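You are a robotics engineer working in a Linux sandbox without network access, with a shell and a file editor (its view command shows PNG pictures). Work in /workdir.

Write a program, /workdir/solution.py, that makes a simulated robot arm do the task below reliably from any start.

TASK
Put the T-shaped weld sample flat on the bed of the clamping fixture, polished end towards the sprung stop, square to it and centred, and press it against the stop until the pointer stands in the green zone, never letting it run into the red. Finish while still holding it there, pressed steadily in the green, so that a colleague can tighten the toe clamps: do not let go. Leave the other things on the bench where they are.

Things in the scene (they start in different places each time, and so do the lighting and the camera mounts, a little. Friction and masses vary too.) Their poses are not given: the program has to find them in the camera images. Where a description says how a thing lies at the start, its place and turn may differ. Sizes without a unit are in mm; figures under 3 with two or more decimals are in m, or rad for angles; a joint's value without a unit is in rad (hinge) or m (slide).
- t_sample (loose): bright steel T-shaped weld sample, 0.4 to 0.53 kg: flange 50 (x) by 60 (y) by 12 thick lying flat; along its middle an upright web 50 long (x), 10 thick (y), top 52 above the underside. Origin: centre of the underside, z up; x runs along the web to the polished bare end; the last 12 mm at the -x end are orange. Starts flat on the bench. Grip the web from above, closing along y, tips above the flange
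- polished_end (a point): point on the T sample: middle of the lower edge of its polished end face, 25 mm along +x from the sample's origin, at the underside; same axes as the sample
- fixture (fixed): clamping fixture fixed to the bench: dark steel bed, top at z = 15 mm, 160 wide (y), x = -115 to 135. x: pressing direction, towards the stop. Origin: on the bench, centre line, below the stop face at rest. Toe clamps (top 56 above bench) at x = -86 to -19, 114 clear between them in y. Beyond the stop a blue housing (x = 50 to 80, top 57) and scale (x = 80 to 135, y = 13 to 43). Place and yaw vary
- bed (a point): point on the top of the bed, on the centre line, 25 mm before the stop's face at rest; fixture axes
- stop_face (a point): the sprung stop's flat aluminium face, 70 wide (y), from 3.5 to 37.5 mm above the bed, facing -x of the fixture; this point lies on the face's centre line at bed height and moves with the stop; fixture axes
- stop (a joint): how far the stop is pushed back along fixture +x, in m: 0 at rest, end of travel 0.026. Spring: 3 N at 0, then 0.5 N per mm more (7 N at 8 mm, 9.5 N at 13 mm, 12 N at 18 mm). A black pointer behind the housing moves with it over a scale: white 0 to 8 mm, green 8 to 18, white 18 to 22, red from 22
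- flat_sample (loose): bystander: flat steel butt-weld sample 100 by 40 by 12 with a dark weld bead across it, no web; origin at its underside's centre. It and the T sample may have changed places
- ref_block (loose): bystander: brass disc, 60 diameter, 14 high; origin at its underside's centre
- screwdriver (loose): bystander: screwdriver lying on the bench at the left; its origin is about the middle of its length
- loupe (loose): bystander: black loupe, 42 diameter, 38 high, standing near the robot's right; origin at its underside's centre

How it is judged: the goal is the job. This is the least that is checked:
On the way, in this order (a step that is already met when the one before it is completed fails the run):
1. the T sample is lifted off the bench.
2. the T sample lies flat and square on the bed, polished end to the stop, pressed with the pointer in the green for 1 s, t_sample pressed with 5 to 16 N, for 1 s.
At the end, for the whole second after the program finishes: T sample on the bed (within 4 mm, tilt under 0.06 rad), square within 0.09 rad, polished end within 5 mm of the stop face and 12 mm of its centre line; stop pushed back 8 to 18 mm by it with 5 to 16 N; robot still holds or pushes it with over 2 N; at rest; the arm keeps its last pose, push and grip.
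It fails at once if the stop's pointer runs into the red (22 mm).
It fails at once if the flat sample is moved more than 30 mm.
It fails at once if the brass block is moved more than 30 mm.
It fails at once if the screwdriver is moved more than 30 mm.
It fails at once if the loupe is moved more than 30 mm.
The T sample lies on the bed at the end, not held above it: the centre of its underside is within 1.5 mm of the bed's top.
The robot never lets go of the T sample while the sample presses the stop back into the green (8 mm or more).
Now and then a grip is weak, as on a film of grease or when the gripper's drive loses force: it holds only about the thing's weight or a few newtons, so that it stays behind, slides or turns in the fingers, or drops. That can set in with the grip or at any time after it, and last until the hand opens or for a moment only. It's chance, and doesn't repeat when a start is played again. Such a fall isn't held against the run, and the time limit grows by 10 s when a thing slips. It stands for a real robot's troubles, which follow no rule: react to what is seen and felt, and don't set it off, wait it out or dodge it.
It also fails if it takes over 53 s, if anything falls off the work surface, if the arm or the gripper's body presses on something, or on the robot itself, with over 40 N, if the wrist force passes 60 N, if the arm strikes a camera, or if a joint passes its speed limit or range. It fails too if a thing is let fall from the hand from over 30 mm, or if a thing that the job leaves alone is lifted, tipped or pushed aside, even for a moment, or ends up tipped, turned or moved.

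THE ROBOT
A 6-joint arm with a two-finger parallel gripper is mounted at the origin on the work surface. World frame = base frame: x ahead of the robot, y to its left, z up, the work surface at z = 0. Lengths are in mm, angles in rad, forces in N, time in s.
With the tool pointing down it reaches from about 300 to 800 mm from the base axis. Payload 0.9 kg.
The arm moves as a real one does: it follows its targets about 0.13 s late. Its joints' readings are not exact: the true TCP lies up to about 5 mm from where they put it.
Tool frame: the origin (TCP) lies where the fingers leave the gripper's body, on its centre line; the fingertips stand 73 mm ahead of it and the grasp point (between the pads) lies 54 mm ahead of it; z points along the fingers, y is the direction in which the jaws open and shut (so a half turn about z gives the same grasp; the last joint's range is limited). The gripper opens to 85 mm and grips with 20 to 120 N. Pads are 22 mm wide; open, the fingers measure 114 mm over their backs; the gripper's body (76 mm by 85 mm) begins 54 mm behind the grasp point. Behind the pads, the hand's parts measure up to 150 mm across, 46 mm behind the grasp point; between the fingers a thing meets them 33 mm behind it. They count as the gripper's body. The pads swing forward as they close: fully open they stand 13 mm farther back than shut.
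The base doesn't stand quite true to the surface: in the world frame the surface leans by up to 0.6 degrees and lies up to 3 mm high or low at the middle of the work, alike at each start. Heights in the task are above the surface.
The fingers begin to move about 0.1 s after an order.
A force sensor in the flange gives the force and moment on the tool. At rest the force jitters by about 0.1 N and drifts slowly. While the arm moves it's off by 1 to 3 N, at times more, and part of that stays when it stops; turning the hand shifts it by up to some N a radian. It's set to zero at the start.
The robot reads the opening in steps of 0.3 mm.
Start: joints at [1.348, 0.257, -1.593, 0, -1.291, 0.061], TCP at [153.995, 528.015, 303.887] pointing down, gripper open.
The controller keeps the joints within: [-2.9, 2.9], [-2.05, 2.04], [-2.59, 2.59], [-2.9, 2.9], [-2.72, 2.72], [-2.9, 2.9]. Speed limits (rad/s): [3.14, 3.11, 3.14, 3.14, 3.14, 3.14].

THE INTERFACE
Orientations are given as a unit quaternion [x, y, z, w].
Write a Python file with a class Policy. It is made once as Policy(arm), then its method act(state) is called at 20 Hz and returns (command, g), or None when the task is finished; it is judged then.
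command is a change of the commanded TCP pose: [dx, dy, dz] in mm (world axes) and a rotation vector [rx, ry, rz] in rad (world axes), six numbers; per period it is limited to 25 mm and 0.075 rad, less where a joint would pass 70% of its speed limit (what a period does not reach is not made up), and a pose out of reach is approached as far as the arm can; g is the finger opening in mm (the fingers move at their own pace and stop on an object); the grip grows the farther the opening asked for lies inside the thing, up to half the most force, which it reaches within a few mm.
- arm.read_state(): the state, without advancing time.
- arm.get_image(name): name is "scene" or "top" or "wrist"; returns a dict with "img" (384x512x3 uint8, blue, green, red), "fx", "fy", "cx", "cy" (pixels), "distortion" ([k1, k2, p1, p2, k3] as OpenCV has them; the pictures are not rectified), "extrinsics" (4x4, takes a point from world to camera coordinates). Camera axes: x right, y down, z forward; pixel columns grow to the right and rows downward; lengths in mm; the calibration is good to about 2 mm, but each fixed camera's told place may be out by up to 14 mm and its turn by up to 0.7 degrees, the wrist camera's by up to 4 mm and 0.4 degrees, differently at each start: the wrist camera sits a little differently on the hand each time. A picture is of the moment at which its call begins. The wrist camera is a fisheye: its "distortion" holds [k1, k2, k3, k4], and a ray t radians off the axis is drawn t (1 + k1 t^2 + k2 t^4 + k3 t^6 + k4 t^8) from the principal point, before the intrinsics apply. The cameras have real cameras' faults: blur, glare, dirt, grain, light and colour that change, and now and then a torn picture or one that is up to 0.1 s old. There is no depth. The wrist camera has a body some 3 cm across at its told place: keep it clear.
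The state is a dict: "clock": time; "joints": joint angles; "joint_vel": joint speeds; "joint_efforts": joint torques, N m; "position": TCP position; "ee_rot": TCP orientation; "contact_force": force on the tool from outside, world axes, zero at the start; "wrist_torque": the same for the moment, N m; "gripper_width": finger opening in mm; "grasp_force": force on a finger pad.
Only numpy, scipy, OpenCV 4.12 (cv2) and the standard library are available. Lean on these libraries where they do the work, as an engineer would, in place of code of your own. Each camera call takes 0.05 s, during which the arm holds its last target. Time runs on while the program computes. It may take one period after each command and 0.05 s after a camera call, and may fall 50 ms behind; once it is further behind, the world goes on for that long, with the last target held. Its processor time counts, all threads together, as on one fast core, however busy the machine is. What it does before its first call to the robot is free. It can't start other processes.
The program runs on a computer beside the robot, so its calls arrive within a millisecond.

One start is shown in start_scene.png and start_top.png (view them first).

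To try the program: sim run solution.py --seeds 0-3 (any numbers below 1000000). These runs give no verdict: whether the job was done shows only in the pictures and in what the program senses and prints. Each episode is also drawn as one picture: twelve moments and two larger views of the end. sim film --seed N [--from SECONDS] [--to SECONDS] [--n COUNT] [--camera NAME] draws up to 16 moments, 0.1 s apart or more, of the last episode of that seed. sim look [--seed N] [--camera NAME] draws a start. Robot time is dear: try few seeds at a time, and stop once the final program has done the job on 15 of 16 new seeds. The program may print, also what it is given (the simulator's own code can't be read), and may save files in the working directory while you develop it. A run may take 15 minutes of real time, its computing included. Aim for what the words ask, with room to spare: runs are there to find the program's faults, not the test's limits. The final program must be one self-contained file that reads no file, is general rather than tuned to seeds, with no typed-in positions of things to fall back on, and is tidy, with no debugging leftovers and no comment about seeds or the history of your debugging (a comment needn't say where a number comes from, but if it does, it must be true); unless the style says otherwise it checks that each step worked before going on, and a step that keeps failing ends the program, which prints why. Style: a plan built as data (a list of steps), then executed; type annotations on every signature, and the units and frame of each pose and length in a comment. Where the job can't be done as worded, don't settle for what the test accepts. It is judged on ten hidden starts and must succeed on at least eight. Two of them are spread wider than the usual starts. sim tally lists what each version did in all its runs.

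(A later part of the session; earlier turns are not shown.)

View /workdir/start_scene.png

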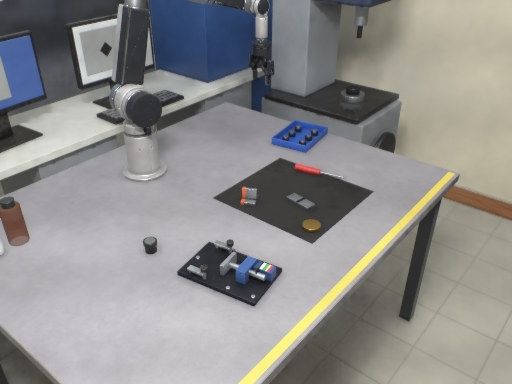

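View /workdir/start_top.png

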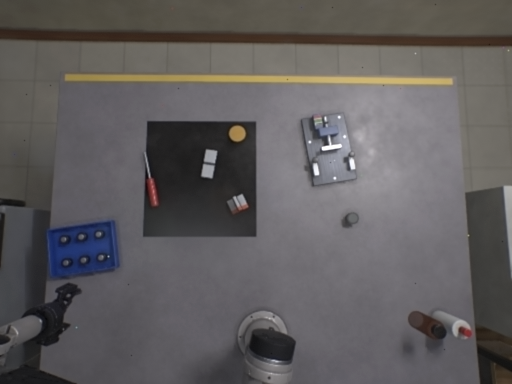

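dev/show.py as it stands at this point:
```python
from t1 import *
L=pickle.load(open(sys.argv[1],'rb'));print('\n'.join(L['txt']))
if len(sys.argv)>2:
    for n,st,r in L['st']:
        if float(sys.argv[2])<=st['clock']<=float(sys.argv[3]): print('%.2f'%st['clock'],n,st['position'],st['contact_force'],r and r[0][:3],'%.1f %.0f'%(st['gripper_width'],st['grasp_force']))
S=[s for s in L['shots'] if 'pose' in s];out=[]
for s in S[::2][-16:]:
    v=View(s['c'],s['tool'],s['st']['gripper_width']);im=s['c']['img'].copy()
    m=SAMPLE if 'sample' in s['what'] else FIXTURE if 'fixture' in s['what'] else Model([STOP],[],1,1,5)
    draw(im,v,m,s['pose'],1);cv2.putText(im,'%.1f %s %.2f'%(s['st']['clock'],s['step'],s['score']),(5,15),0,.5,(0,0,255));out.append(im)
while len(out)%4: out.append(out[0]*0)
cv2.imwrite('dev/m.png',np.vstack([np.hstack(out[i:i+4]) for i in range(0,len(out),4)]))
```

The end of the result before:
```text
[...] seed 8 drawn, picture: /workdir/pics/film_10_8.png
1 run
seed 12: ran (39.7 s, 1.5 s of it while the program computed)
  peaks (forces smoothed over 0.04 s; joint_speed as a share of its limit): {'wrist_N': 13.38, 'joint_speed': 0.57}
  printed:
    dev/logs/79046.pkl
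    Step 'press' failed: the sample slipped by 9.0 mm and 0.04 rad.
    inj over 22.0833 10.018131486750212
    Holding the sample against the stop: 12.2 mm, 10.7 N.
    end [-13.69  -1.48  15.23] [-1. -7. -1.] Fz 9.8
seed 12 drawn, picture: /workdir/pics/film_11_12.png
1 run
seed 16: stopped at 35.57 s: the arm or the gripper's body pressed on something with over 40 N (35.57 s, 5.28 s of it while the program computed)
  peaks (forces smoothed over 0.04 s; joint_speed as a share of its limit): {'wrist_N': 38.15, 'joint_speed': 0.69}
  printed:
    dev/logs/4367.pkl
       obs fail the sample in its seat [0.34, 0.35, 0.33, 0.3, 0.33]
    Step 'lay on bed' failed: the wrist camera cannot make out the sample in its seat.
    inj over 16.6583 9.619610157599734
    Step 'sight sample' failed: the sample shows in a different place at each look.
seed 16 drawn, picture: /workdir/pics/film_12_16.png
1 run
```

```bash
cd /workdir; python3 dev/show.py dev/logs/63554.pkl 13 17 | cut -c1-150; python3 dev/show.py dev/logs/79046.pkl|cut -c1-150;  python3 dev/show.py dev/logs/4367.pkl; python3 -c "
import pickle,numpy as np
np.set_printoptions(precision=2,suppress=True)
for n,st,r in pickle.load(open('dev/logs/4367.pkl','rb'))['st'][150::6]: print('%.1f'%st['clock'],n,st['position'],st['contact_force'],st['joints'][5].round(2),round(st['gripper_width'],1),round(st['grasp_force'],1))"
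```

View /workdir/dev/m.png

View /workdir/pics/film_12_16.png

```text
3.59 sight sample: the sample [0.81, 0.81] [ 3.21 -3.57 -2.  ] mrad [4. 2. 5.] F [7.04 3.26 0.33] w 48.0 g 0
6.54 grip: the sample in the fingers [0.77, 0.77] [-1.27  1.57 -3.68] mrad [  -4.   -9. -123.] F [7.33 3.96 8.51] w 8.9 g 53
7.59 lift: the sample in its seat [0.71, 0.72] [ 1.38  0.1  -9.5 ] mrad [-2.  9.  5.] F [ 6.85  2.35 -0.08] w 10.0 g 0
11.18 sight sample: the sample [0.82, 0.82] [ 0.51  0.12 -2.07] mrad [ 1.  1. -0.] F [6.72 3.15 0.05] w 48.0 g 0
14.13 grip: the sample in the fingers [0.78, 0.78] [-1.31  1.32 -3.17] mrad [-2. -7. -3.] F [ 7.94  3.75 10.71] w 8.9 g 61
15.18 lift: the sample in its seat [0.75, 0.75] [ 0.57 -0.01 -0.6 ] mrad [ 1. -2. -4.] F [ 7.03  2.98 -4.46] w 8.9 g 59
18.86 sight sample: the sample [0.83, 0.83] [-7.55  1.06 -2.43] mrad [  -2.    2. -189.] F [ 6.97  3.24 -0.63] w 48.0 g 0
21.91 grip: the sample in the fingers [0.7, 0.7] [-1.31  1.52 -3.05] mrad [-1. -6. -3.] F [ 6.17  4.17 10.47] w 8.9 g 61
22.96 lift: the sample in its seat [0.7, 0.7] [ 0.49  0.15 -0.63] mrad [-1. -1. -1.] F [ 6.55  2.02 -3.76] w 8.9 g 59
24.41 lift: the sample in its seat [0.76, 0.76] [-0.25  0.14 -0.96] mrad [ 1. -2.  0.] F [ 7.03  1.87 -4.67] w 8.9 g 59
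27.94 sight fixture: the fixture [0.63, 0.64] [-3.26  7.   -4.13] mrad [-5. -0. 12.] F [-1.53  4.94 -3.68] w 8.9 g 59
28.69 lay on bed: the sample in its seat [0.76, 0.76] [-1.02 -0.34 -1.9 ] mrad [-0. -2. -7.] F [-1.84  4.49 -4.2 ] w 8.9 g 59
30.54 lay on bed: the sample in its seat [0.78, 0.78] [-0.75  0.09 -1.16] mrad [ 4. -2. -8.] F [-1.87  4.36 -3.31] w 8.9 g 59
32.34 lay on bed: the sample in its seat [0.77, 0.77] [-0.74 -0.02 -1.42] mrad [  2.  -3. -10.] F [-1.44  0.91  9.14] w 8.9 g 60
32.54 press: the stop [0.8, 0.8] [0. 0. 0.] mrad [0. 0. 0.] F [-1.5   1.06  9.12] w 8.9 g 60
35.09 press: the sample in its seat [0.74, 0.74] [-0.62 -0.09 -1.1 ] mrad [  0.  -4. -12.] F [-9.23 -1.02 10.27] w 8.9 g 61
35.29 press: the stop [0.75, 0.75] [9.5 0.  0. ] mrad [0. 0. 0.] F [-8.99 -1.18  9.83] w 8.9 g 61
36.09 press: the sample in its seat [0.74, 0.74] [-0.66 -0.1  -1.13] mrad [  0.  -4. -11.] F [-10.86  -2.03   9.53] w 8.9 g 61
36.29 press: the stop [0.75, 0.75] [12.2  0.   0. ] mrad [0. 0. 0.] F [-10.98  -2.04   9.77] w 8.9 g 61
37.49 hold: the sample in its seat [0.74, 0.74] [-0.66 -0.09 -1.1 ] mrad [  0.  -3. -11.] F [-10.82  -1.95   9.44] w 8.9 g 61
37.69 hold: the stop [0.75, 0.75] [12.2  0.   0. ] mrad [0. 0. 0.] F [-10.85  -2.1    9.6 ] w 8.9 g 61
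13.03 grip [516.47 218.48  93.56] [ 7.82  3.61 -0.92] [-0.   -0.   -0.04] 48.0 0
13.08 grip [516.51 218.49  92.95] [ 6.9   3.25 -0.35] [-0. -0. -0.] 48.0 0
13.13 grip [516.56 218.52  92.67] [ 7.1   3.51 -0.56] [-0. -0. -0.] 48.0 0
13.18 grip [516.63 218.55  92.63] [ 7.22  3.67 -0.49] [-0. -0. -0.] 48.0 0
13.23 grip [516.67 218.56  92.62] [ 7.22  3.62 -0.61] [-0. -0. -0.] 48.0 0
13.28 grip [516.68 218.58  92.62] [ 7.15  3.86 -0.18] [-0. -0. -0.] 48.0 0
13.33 grip [516.69 218.58  92.62] [ 7.32  3.74 -0.54] [-0. -0. -0.] 48.0 0
13.38 grip [516.69 218.59  92.62] [ 7.25  3.56 -0.33] [0. 0. 0.] 48.0 0
13.43 grip [516.7  218.59  92.63] [ 7.4   3.58 -0.3 ] [0. 0. 0.] 48.0 0
13.48 grip [516.69 218.59  92.62] [ 7.1   3.37 -0.39] [0. 0. 0.] 48.0 0
13.53 grip [516.7  218.59  92.62] [ 7.42  3.54 -0.55] [0. 0. 0.] 42.1 0
13.58 grip [516.69 218.59  92.63] [ 7.45  3.64 -0.48] [0. 0. 0.] 34.9 0
13.63 grip [516.69 218.59  92.62] [ 7.4   3.51 -0.53] [0. 0. 0.] 27.3 0
13.68 grip [516.69 218.58  92.62] [ 7.16  3.65 -0.42] [0. 0. 0.] 19.8 0
13.73 grip [516.69 218.58  92.62] [ 7.34  3.73 -0.52] [0. 0. 0.] 12.3 0
13.78 grip [516.81 218.68  92.76] [ 8.5   3.05 10.9 ] [0. 0. 0.] 8.9 62
13.83 grip [516.82 218.67  92.77] [ 7.92  3.77 10.75] [0. 0. 0.] 8.9 61
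13.88 grip [516.82 218.66  92.77] [ 7.94  3.59 10.71] [0. 0. 0.] 8.9 61
13.93 grip [516.83 218.66  92.78] [ 7.99  3.77 10.68] [0. 0. 0.] 8.9 61
14.03 grip [516.82 218.66  92.76] [ 7.69  3.67 10.55] [0. 0. 0.] 8.9 61
14.13 lift [516.82 218.67  92.77] [ 7.94  3.75 10.71] [0.   0.   0.06] 8.9 61
14.18 lift [516.82 218.65  92.76] [ 7.97  3.76 10.62] [0.   0.   0.29] 8.9 61
14.23 lift [516.82 218.66  92.77] [ 7.86  3.75 10.49] [0.   0.   0.71] 8.9 61
14.28 lift [516.82 218.67  92.77] [ 8.12  3.74 10.64] [0.   0.   1.25] 8.9 61
14.33 lift [516.82 218.66  92.77] [ 7.85  3.97 10.46] [0.   0.   1.72] 8.9 61
14.38 lift [516.82 218.66  92.77] [ 7.99  3.69 10.55] [0.   0.   1.91] 8.9 61
14.43 lift [516.8  218.65  92.79] [9.23 3.66 6.7 ] [0.   0.   1.72] 8.9 61
14.48 lift [516.36 218.47  92.98] [ 7.89  4.7  -4.58] [0.   0.   1.25] 8.9 59
14.53 lift [515.57 218.07  93.65] [ 7.36  3.9  -4.57] [0.   0.   0.71] 8.9 59
14.58 lift [515.13 217.85  95.02] [ 7.    4.31 -4.89] [0.   0.   0.29] 8.9 59
14.63 lift [515.02 217.8   96.71] [ 7.42  3.62 -4.95] [0.   0.   0.06] 8.9 59
14.68 lift [515.03 217.8   98.26] [ 6.84  3.32 -4.21] [0. 0. 0.] 8.9 59
14.73 lift [515.06 217.81  99.4 ] [ 7.45  2.84 -4.56] [0. 0. 0.] 8.9 59
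14.78 lift [515.07 217.83 100.1 ] [ 7.58  3.55 -5.31] [0. 0. 0.] 8.9 59
14.83 lift [515.07 217.82 100.47] [ 7.09  3.39 -5.05] [0. 0. 0.] 8.9 59
14.88 lift [515.11 217.84 100.71] [ 6.81  2.98 -5.73] [0. 0. 0.] 8.9 59
14.93 lift [515.35 217.96 101.01] [ 6.91  3.31 -5.19] [0. 0. 0.] 8.9 59
14.98 lift [515.66 218.11 101.33] [ 7.05  3.56 -4.95] [0. 0. 0.] 8.9 59
15.08 lift [516.08 218.33 101.83] [ 7.06  2.79 -4.59] [0. 0. 0.] 8.9 59
15.18 lift [516.29 218.43 102.11] [ 7.03  2.98 -4.46] [0.   0.   0.11] 8.9 59
15.23 lift [516.36 218.47 102.2 ] [ 6.86  3.2  -4.22] [0.  0.  0.5] 8.9 59
15.28 lift [516.41 218.48 102.29] [ 7.4   3.46 -4.15] [0.   0.   1.27] 8.9 59
15.33 lift [516.42 218.49 102.48] [ 6.48  3.38 -4.48] [0.   0.   2.39] 8.9 59
15.38 lift [516.38 218.47 102.97] [ 7.15  3.62 -5.06] [0.   0.   3.72] 8.9 59
15.43 lift [516.3  218.43 104.07] [ 7.06  3.74 -5.18] [0.   0.   5.04] 8.9 59
15.48 lift [516.21 218.39 106.12] [ 7.01  4.22 -4.88] [0.   0.   6.16] 8.9 59
15.53 lift [516.16 218.36 109.4 ] [ 7.21  4.48 -4.75] [0.   0.   6.93] 8.9 59
15.58 lift [516.22 218.39 114.04] [ 6.77  4.82 -4.91] [0.   0.   7.33] 8.9 55
15.63 lift [516.35 218.46 119.91] [ 7.32  3.84 -3.37] [0.   0.   7.43] 8.9 49
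15.68 lift [516.58 218.57 126.74] [ 8.06  4.63 -3.56] [0.   0.   7.33] 8.9 37
15.73 lift [516.86 218.7  134.22] [ 7.22  2.83 -0.72] [0.   0.   6.93] 7.5 0
15.78 lift [517.22 218.89 142.03] [ 8.43  2.14 -1.01] [0.   0.   6.16] 0.6 0
15.83 lift [517.38 218.97 149.57] [ 6.99  2.32 -0.35] [0.   0.   5.04] 0.0 0
15.88 lift [517.37 218.97 156.52] [8.13 2.47 0.06] [0.   0.   3.72] 0.0 0
15.93 lift [517.31 218.93 162.66] [ 7.61  3.35 -0.68] [0.   0.   2.39] 0.0 0
15.98 lift [517.24 218.9  167.78] [ 7.33  2.82 -1.32] [0.   0.   1.27] 0.0 0
16.03 lift [517.17 218.87 171.69] [ 6.84  2.77 -0.13] [0.  0.  0.5] 0.0 0
16.08 lift [517.08 218.82 174.34] [ 7.42  2.47 -0.82] [0.   0.   0.11] 0.0 0
16.13 lift [516.95 218.76 175.84] [ 6.9   2.99 -0.48] [0. 0. 0.] 0.0 0
16.18 lift [516.8  218.69 176.46] [ 6.96  3.28 -0.49] [0. 0. 0.] 0.0 0
16.23 lift [516.65 218.61 176.58] [ 6.85  2.74 -0.45] [0. 0. 0.] 0.0 0
16.28 lift [516.55 218.55 176.58] [ 6.78  2.9  -0.46] [0. 0. 0.] 0.0 0
16.33 lift [516.5  218.53 176.58] [ 6.99  3.11 -0.31] [0. 0. 0.] 0.0 0
16.38 lift [516.48 218.53 176.58] [ 6.82  2.98 -0.34] [0. 0. 0.] 0.0 0
16.43 R:lift [516.47 218.52 176.58] [ 6.65  3.04 -0.59] [0. 0. 0.] 0.0 0
16.48 R:lift [516.47 218.52 176.58] [ 6.87  3.03 -0.42] [0. 0. 0.] 0.0 0
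16.53 R:lift [516.47 218.53 176.58] [ 6.8   3.02 -0.3 ] [0. 0. 0.] 0.0 0
16.58 R:lift [516.47 218.52 176.57] [ 6.64  2.91 -0.38] [0. 0. 0.] 0.0 0
16.63 R:lift [516.47 218.52 176.59] [ 6.64  3.18 -0.3 ] [0. 0. 0.] 0.0 0
16.68 R:lift [516.47 218.51 176.58] [ 6.8   2.98 -0.38] [0. 0. 0.] 0.0 0
16.73 R:lift [516.47 218.51 176.58] [ 6.73  3.21 -0.5 ] [0. 0. 0.] 0.0 0
16.78 R:lift [516.58 218.57 176.69] [ 6.6   3.47 -0.15] [0. 0. 0.] 0.0 0
16.83 R:lift [516.66 218.61 176.75] [ 6.53  2.89 -0.46] [0. 0. 0.] 0.0 0
16.88 R:lift [516.67 218.62 176.77] [ 6.73  3.06 -0.41] [0. 0. 0.] 5.9 0
16.93 R:lift [516.66 218.62 176.77] [ 6.39  3.2  -0.24] [0. 0. 0.] 13.4 0
16.98 R:lift [516.67 218.62 176.76] [ 6.43  3.07 -0.23] [0. 0. 0.] 20.9 0
3.35 sight sample: the sample [0.85, 0.83] [ 5.02  5.77 -1.22] mrad [ 5.  2. -6.] F [ 0.54 -0.66  0.49] w 48.0 g 0
6.30 grip: the sample in the fingers [0.79, 0.79] [-1.05  0.55 -2.71] mrad [ 3. -2. -4.] F [-0.5  -0.68 10.3 ] w 8.9 g 61
7.35 lift: the sample in its seat [0.79, 0.78] [ 0.53  0.29 -0.56] mrad [-3. -1. -0.] F [ 0.4  -0.72 -4.71] w 8.9 g 59
8.80 lift: the sample in its seat [0.78, 0.79] [ 0.01  0.06 -0.5 ] mrad [-0. -2. -2.] F [ 0.58 -0.6  -5.49] w 8.9 g 59
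12.43 sight fixture: the fixture [0.65, 0.64] [  5.06 -11.74  -0.26] mrad [0. 1. 4.] F [ 0.03  1.16 -4.89] w 8.9 g 59
13.28 lay on bed: the sample in its seat [0.69, 0.71] [-0.04 -0.3  -0.98] mrad [ -7. -13.  -1.] F [ 0.11  2.49 -4.89] w 8.9 g 59
15.08 lay on bed: the sample in its seat [0.69, 0.67] [-0.07 -0.27 -0.44] mrad [-7. -7.  0.] F [ 0.01  1.48 -4.6 ] w 8.9 g 59
16.98 lay on bed: the sample in its seat [0.67, 0.67] [-0.05 -0.4  -0.84] mrad [-10. -11.   0.] F [-1.39  1.3   8.88] w 8.9 g 60
17.18 press: the stop [0.78, 0.78] [-0.1  0.   0. ] mrad [ 0.  0. -0.] F [-1.75  1.91 10.27] w 8.9 g 61
19.73 press: the sample in its seat [0.58, 0.6] [-8.94 -0.64 -0.03] mrad [-7. 37.  0.] F [-3.71  0.06  3.54] w 10.0 g 2
24.80 sight sample: the sample [0.81, 0.8] [-11.23   0.38  16.71] mrad [-0.  1. -1.] F [0.74 0.28 3.93] w 48.0 g 0
27.65 grip: the sample in the fingers [0.68, 0.67] [-1.02 -0.02 -2.63] mrad [ -1. -10.  -7.] F [-0.9   1.52 12.82] w 8.9 g 62
28.70 lift: the sample in its seat [0.67, 0.67] [-0.22  0.11 -0.52] mrad [ 1. -4.  1.] F [ 0.18  0.14 -0.37] w 8.9 g 60
30.00 lay on bed: the sample in its seat [0.71, 0.7] [ 0.14 -0.16  0.45] mrad [ 2. -1.  5.] F [-0.43 -0.32 -0.67] w 8.9 g 60
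30.85 lay on bed: the sample in its seat [0.69, 0.68] [0.26 0.04 0.72] mrad [0. 0. 3.] F [-0.53  0.32 -0.38] w 8.9 g 60
32.85 lay on bed: the sample in its seat [0.7, 0.69] [ 0.02 -0.03  0.45] mrad [-2. -2.  1.] F [-1.34  1.   11.11] w 8.9 g 62
33.05 press: the stop [0.78, 0.78] [-0.1  0.   0. ] mrad [ 0.  0. -0.] F [-1.46  0.57 11.  ] w 8.9 g 62
35.65 press: the sample in its seat [0.64, 0.62] [ 0.34 -0.02  0.47] mrad [ -1. -13.   3.] F [-8.83  2.46 10.26] w 8.9 g 62
35.85 press: the stop [0.76, 0.76] [ 9.35 -0.    0.  ] mrad [ 0.  0. -0.] F [-8.71  2.5  10.49] w 8.9 g 62
36.70 press: the sample in its seat [0.64, 0.65] [ 0.1  -0.08  0.46] mrad [-2. -2.  2.] F [-9.91  4.22  9.87] w 8.9 g 62
36.90 press: the stop [0.76, 0.76] [12.2 -0.   0. ] mrad [ 0.  0. -0.] F [-10.     4.25   9.83] w 8.9 g 62
38.10 hold: the sample in its seat [0.63, 0.57] [ 0.17 -0.02  0.41] mrad [-1. -9.  2.] F [-9.76  4.15  9.84] w 8.9 g 62
38.30 hold: the stop [0.76, 0.76] [12.2 -0.   0. ] mrad [ 0.  0. -0.] F [-9.92  4.01  9.97] w 8.9 g 62
3.23 sight sample: the sample [0.83, 0.81] [10.48 -6.97 -3.05] mrad [ -0.   2. 171.] F [ 0.88 -0.15 -0.22] w 48.0 g 0
6.18 grip: the sample in the fingers [0.79, 0.79] [-1.22 -0.15 -2.14] mrad [-4. -2. -0.] F [ 0.56 -0.34 10.43] w 8.9 g 62
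7.23 lift: the sample in its seat [0.79, 0.79] [-0.34  0.62 -0.78] mrad [-4. -2.  1.] F [ 1.   -0.72 -4.91] w 8.9 g 60
8.68 lift: the sample in its seat [0.71, 0.69] [-0.46  0.31 -1.27] mrad [-4. -5. -2.] F [ 0.44  0.43 -4.54] w 8.9 g 60
11.96 sight fixture: the fixture [0.67, 0.65] [ 4.37  9.51 -1.64] mrad [-2. -3.  4.] F [-3.16  2.19 -0.3 ] w 10.0 g 0
21.73 sight sample: the sample [0.54, 0.34, 0.54, 0.54, 0.53] [18.52 -8.65  7.15] mrad [   -0.     1. -3134.] F [-3.46  2.43  0.51] w 48.0 g 0
26.52 sight sample: the sample [0.43, 0.49, 0.5] [-55.64  -4.91  17.15] mrad [   1.   -1. 3135.] F [2.29 3.19 0.31] w 48.0 g 0
30.23 sight sample: the sample [0.58, 0.57] [-28.17 -12.31 -17.32] mrad [    2.    -1. -1564.] F [-4.04  1.21 -0.01] w 48.0 g 0
8.9 carry [490.46 275.27 176.71] [ 0.97  1.27 -4.92] -1.16 8.9 60.1
9.2 carry [502.38 221.94 176.87] [-0.7   0.96 -6.21] -1.08 9.5 29.1
9.5 carry [521.35 141.88 177.95] [0.47 1.67 0.57] -0.97 10.0 0.0
9.8 carry [537.97  61.24 178.89] [ 0.41 -1.18  0.01] -0.86 10.0 0.0
10.1 carry [556.65 -18.87 179.55] [-1.3   2.2  -0.86] -0.75 10.0 0.0
10.4 carry [574.77 -99.11 179.79] [-3.8   3.3  -0.79] -0.63 10.0 0.0
10.7 carry [ 592.88 -179.37  180.1 ] [-2.89  1.94 -0.74] -0.49 10.0 0.0
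11.0 carry [ 610.03 -256.56  180.04] [-3.23  1.04 -1.11] -0.35 10.0 0.0
11.3 carry [ 615.83 -284.63  177.57] [-2.43  2.92 -0.54] -0.29 10.0 0.0
12.0 lay on bed [ 616.27 -284.92  175.79] [-3.16  2.19 -0.3 ] -0.29 10.0 0.0
12.3 lay on bed [ 617.73 -283.15  175.77] [-3.34  2.52  0.83] -0.28 10.0 0.0
12.6 lay on bed [ 620.97 -277.13  175.68] [-3.29  1.92  0.42] -0.28 10.0 0.0
13.1 R:lay on bed [ 621.16 -276.69  175.68] [-3.13  1.61  0.  ] -0.28 10.0 0.0
13.4 R:lay on bed [ 621.18 -276.68  175.69] [-3.04  1.8   0.19] -0.28 9.8 0.0
13.7 R:lay on bed [ 621.7  -276.87  173.31] [-3.29  1.51  0.56] -0.28 9.8 0.0
14.0 R:lay on bed [ 621.59 -276.83  166.62] [-3.3   1.85  0.1 ] -0.28 9.8 0.0
14.3 R:lay on bed [ 621.26 -276.7   160.17] [-3.24  2.03  0.26] -0.28 9.8 0.0
14.6 R:lay on bed [ 621.2  -276.69  154.08] [-3.36  2.16  0.25] -0.28 9.8 0.0
14.9 R:lay on bed [ 621.18 -276.67  148.05] [-3.07  2.06  0.86] -0.28 9.8 0.0
15.2 R:lay on bed [ 621.19 -276.68  142.05] [-3.12  1.69  0.39] -0.28 9.8 0.0
15.5 R:lay on bed [ 621.19 -276.67  136.05] [-3.57  1.55  0.31] -0.28 9.8 0.0
15.8 R:lay on bed [ 621.18 -276.68  130.04] [-3.47  2.38  0.44] -0.28 9.8 0.0
16.1 R:lay on bed [ 621.18 -276.69  124.05] [-2.71  1.81  0.29] -0.28 9.8 0.0
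16.4 R:lay on bed [ 621.16 -276.75  118.06] [-2.73  2.39  0.44] -0.28 9.8 0.0
16.7 R:lay on bed [ 621.16 -276.75  112.07] [-2.7   1.54  0.48] -0.28 9.5 0.0
17.0 R:lay on bed [ 621.13 -276.73  110.65] [-3.41  1.75  1.15] -0.28 45.5 0.0
17.3 R:lay on bed [ 621.12 -276.73  110.63] [-3.36  1.64  0.84] -0.28 48.0 0.0
17.6 R:lay on bed [ 618.56 -275.74  121.03] [-3.74  2.28 -1.3 ] -0.28 48.0 0.0
17.9 R:lay on bed [ 621.53 -276.9   172.64] [-3.04  2.03  1.12] -0.28 48.0 0.0
18.2 R:lay on bed [ 620.97 -276.67  179.65] [-3.33  2.2   0.18] -0.28 48.0 0.0
18.5 sight sample [ 621.08 -276.73  179.89] [-3.43  2.08 -0.02] -0.28 48.0 0.0
18.8 sight sample [ 621.11 -276.73  179.99] [-3.48  2.06  0.32] -0.28 48.0 0.0
21.7 sight sample [ 621.16 -276.75  180.43] [-3.46  2.43  0.51] -0.28 48.0 0.0
22.0 sight sample [ 621.46 -276.86  180.84] [-3.77  1.81 -0.76] -0.24 48.0 0.0
22.3 sight sample [ 623.55 -277.69  183.8 ] [-4.    3.33  0.33] 0.04 48.0 0.0
22.6 sight sample [ 625.93 -278.6   184.84] [-3.51  4.33 -0.99] 0.41 48.0 0.0
22.9 sight sample [ 628.19 -279.49  184.81] [-1.58  5.04  0.83] 0.79 48.0 0.0
23.2 sight sample [ 630.44 -280.35  184.76] [-1.45  4.91  0.55] 1.16 48.0 0.0
23.5 sight sample [ 632.71 -281.23  184.73] [-0.54  4.6   0.79] 1.53 48.0 0.0
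23.8 sight sample [ 634.96 -282.1   184.69] [1.14 5.75 0.55] 1.9 48.0 0.0
24.1 sight sample [ 637.22 -282.98  184.65] [ 0.62  4.88 -0.07] 2.28 48.0 0.0
24.4 sight sample [ 639.44 -283.85  184.6 ] [ 1.41  4.9  -0.11] 2.64 48.0 0.0
24.7 sight sample [ 640.48 -284.32  184.29] [2.86 3.95 0.54] 2.82 48.0 0.0
25.5 sight sample [ 638.72 -286.95  179.97] [2.49 3.28 0.49] 2.83 48.0 0.0
26.7 sight sample [ 638.72 -286.94  179.92] [2.56 3.98 0.56] 2.82 48.0 0.0
27.0 sight sample [ 641.51 -288.05  179.71] [1.71 4.46 0.01] 2.63 48.0 0.0
27.3 sight sample [ 647.22 -289.97  179.59] [ 0.2   6.16 -0.17] 2.27 48.0 0.0
27.6 sight sample [ 653.9  -290.04  179.59] [1.44 5.56 0.8 ] 1.9 48.0 0.0
27.9 sight sample [ 660.59 -290.05  179.58] [-1.33  5.56  0.47] 1.53 48.0 0.0
28.2 sight sample [ 667.28 -290.08  179.59] [-2.05  4.12 -0.58] 1.16 48.0 0.0
28.5 sight sample [ 673.98 -290.1   179.58] [-3.28  4.72  0.67] 0.79 48.0 0.0
28.8 sight sample [ 680.68 -290.12  179.59] [-2.91  5.5  -0.72] 0.42 48.0 0.0
29.1 sight sample [ 687.36 -290.14  179.59] [-4.24  2.09  1.28] 0.05 48.0 0.0
29.4 sight sample [ 692.29 -290.12  179.39] [-4.66  1.39  0.82] -0.22 48.0 0.0
29.7 sight sample [ 693.84 -288.07  179.76] [-3.12  2.05  0.41] -0.26 48.0 0.0
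30.4 R:sight sample [ 694.55 -286.6   179.88] [-4.15  1.1   0.16] -0.26 48.0 0.0
30.7 R:sight sample [ 669.84 -250.89  181.21] [-2.04 -1.38 -0.52] -0.28 48.0 0.0
31.0 R:sight sample [ 611.01 -159.75  198.27] [-4.18  1.89 -0.59] -0.33 48.0 0.0
31.3 R:sight sample [548.7  -65.59 212.88] [-3.29  0.25  1.91] -0.34 48.0 0.0
```

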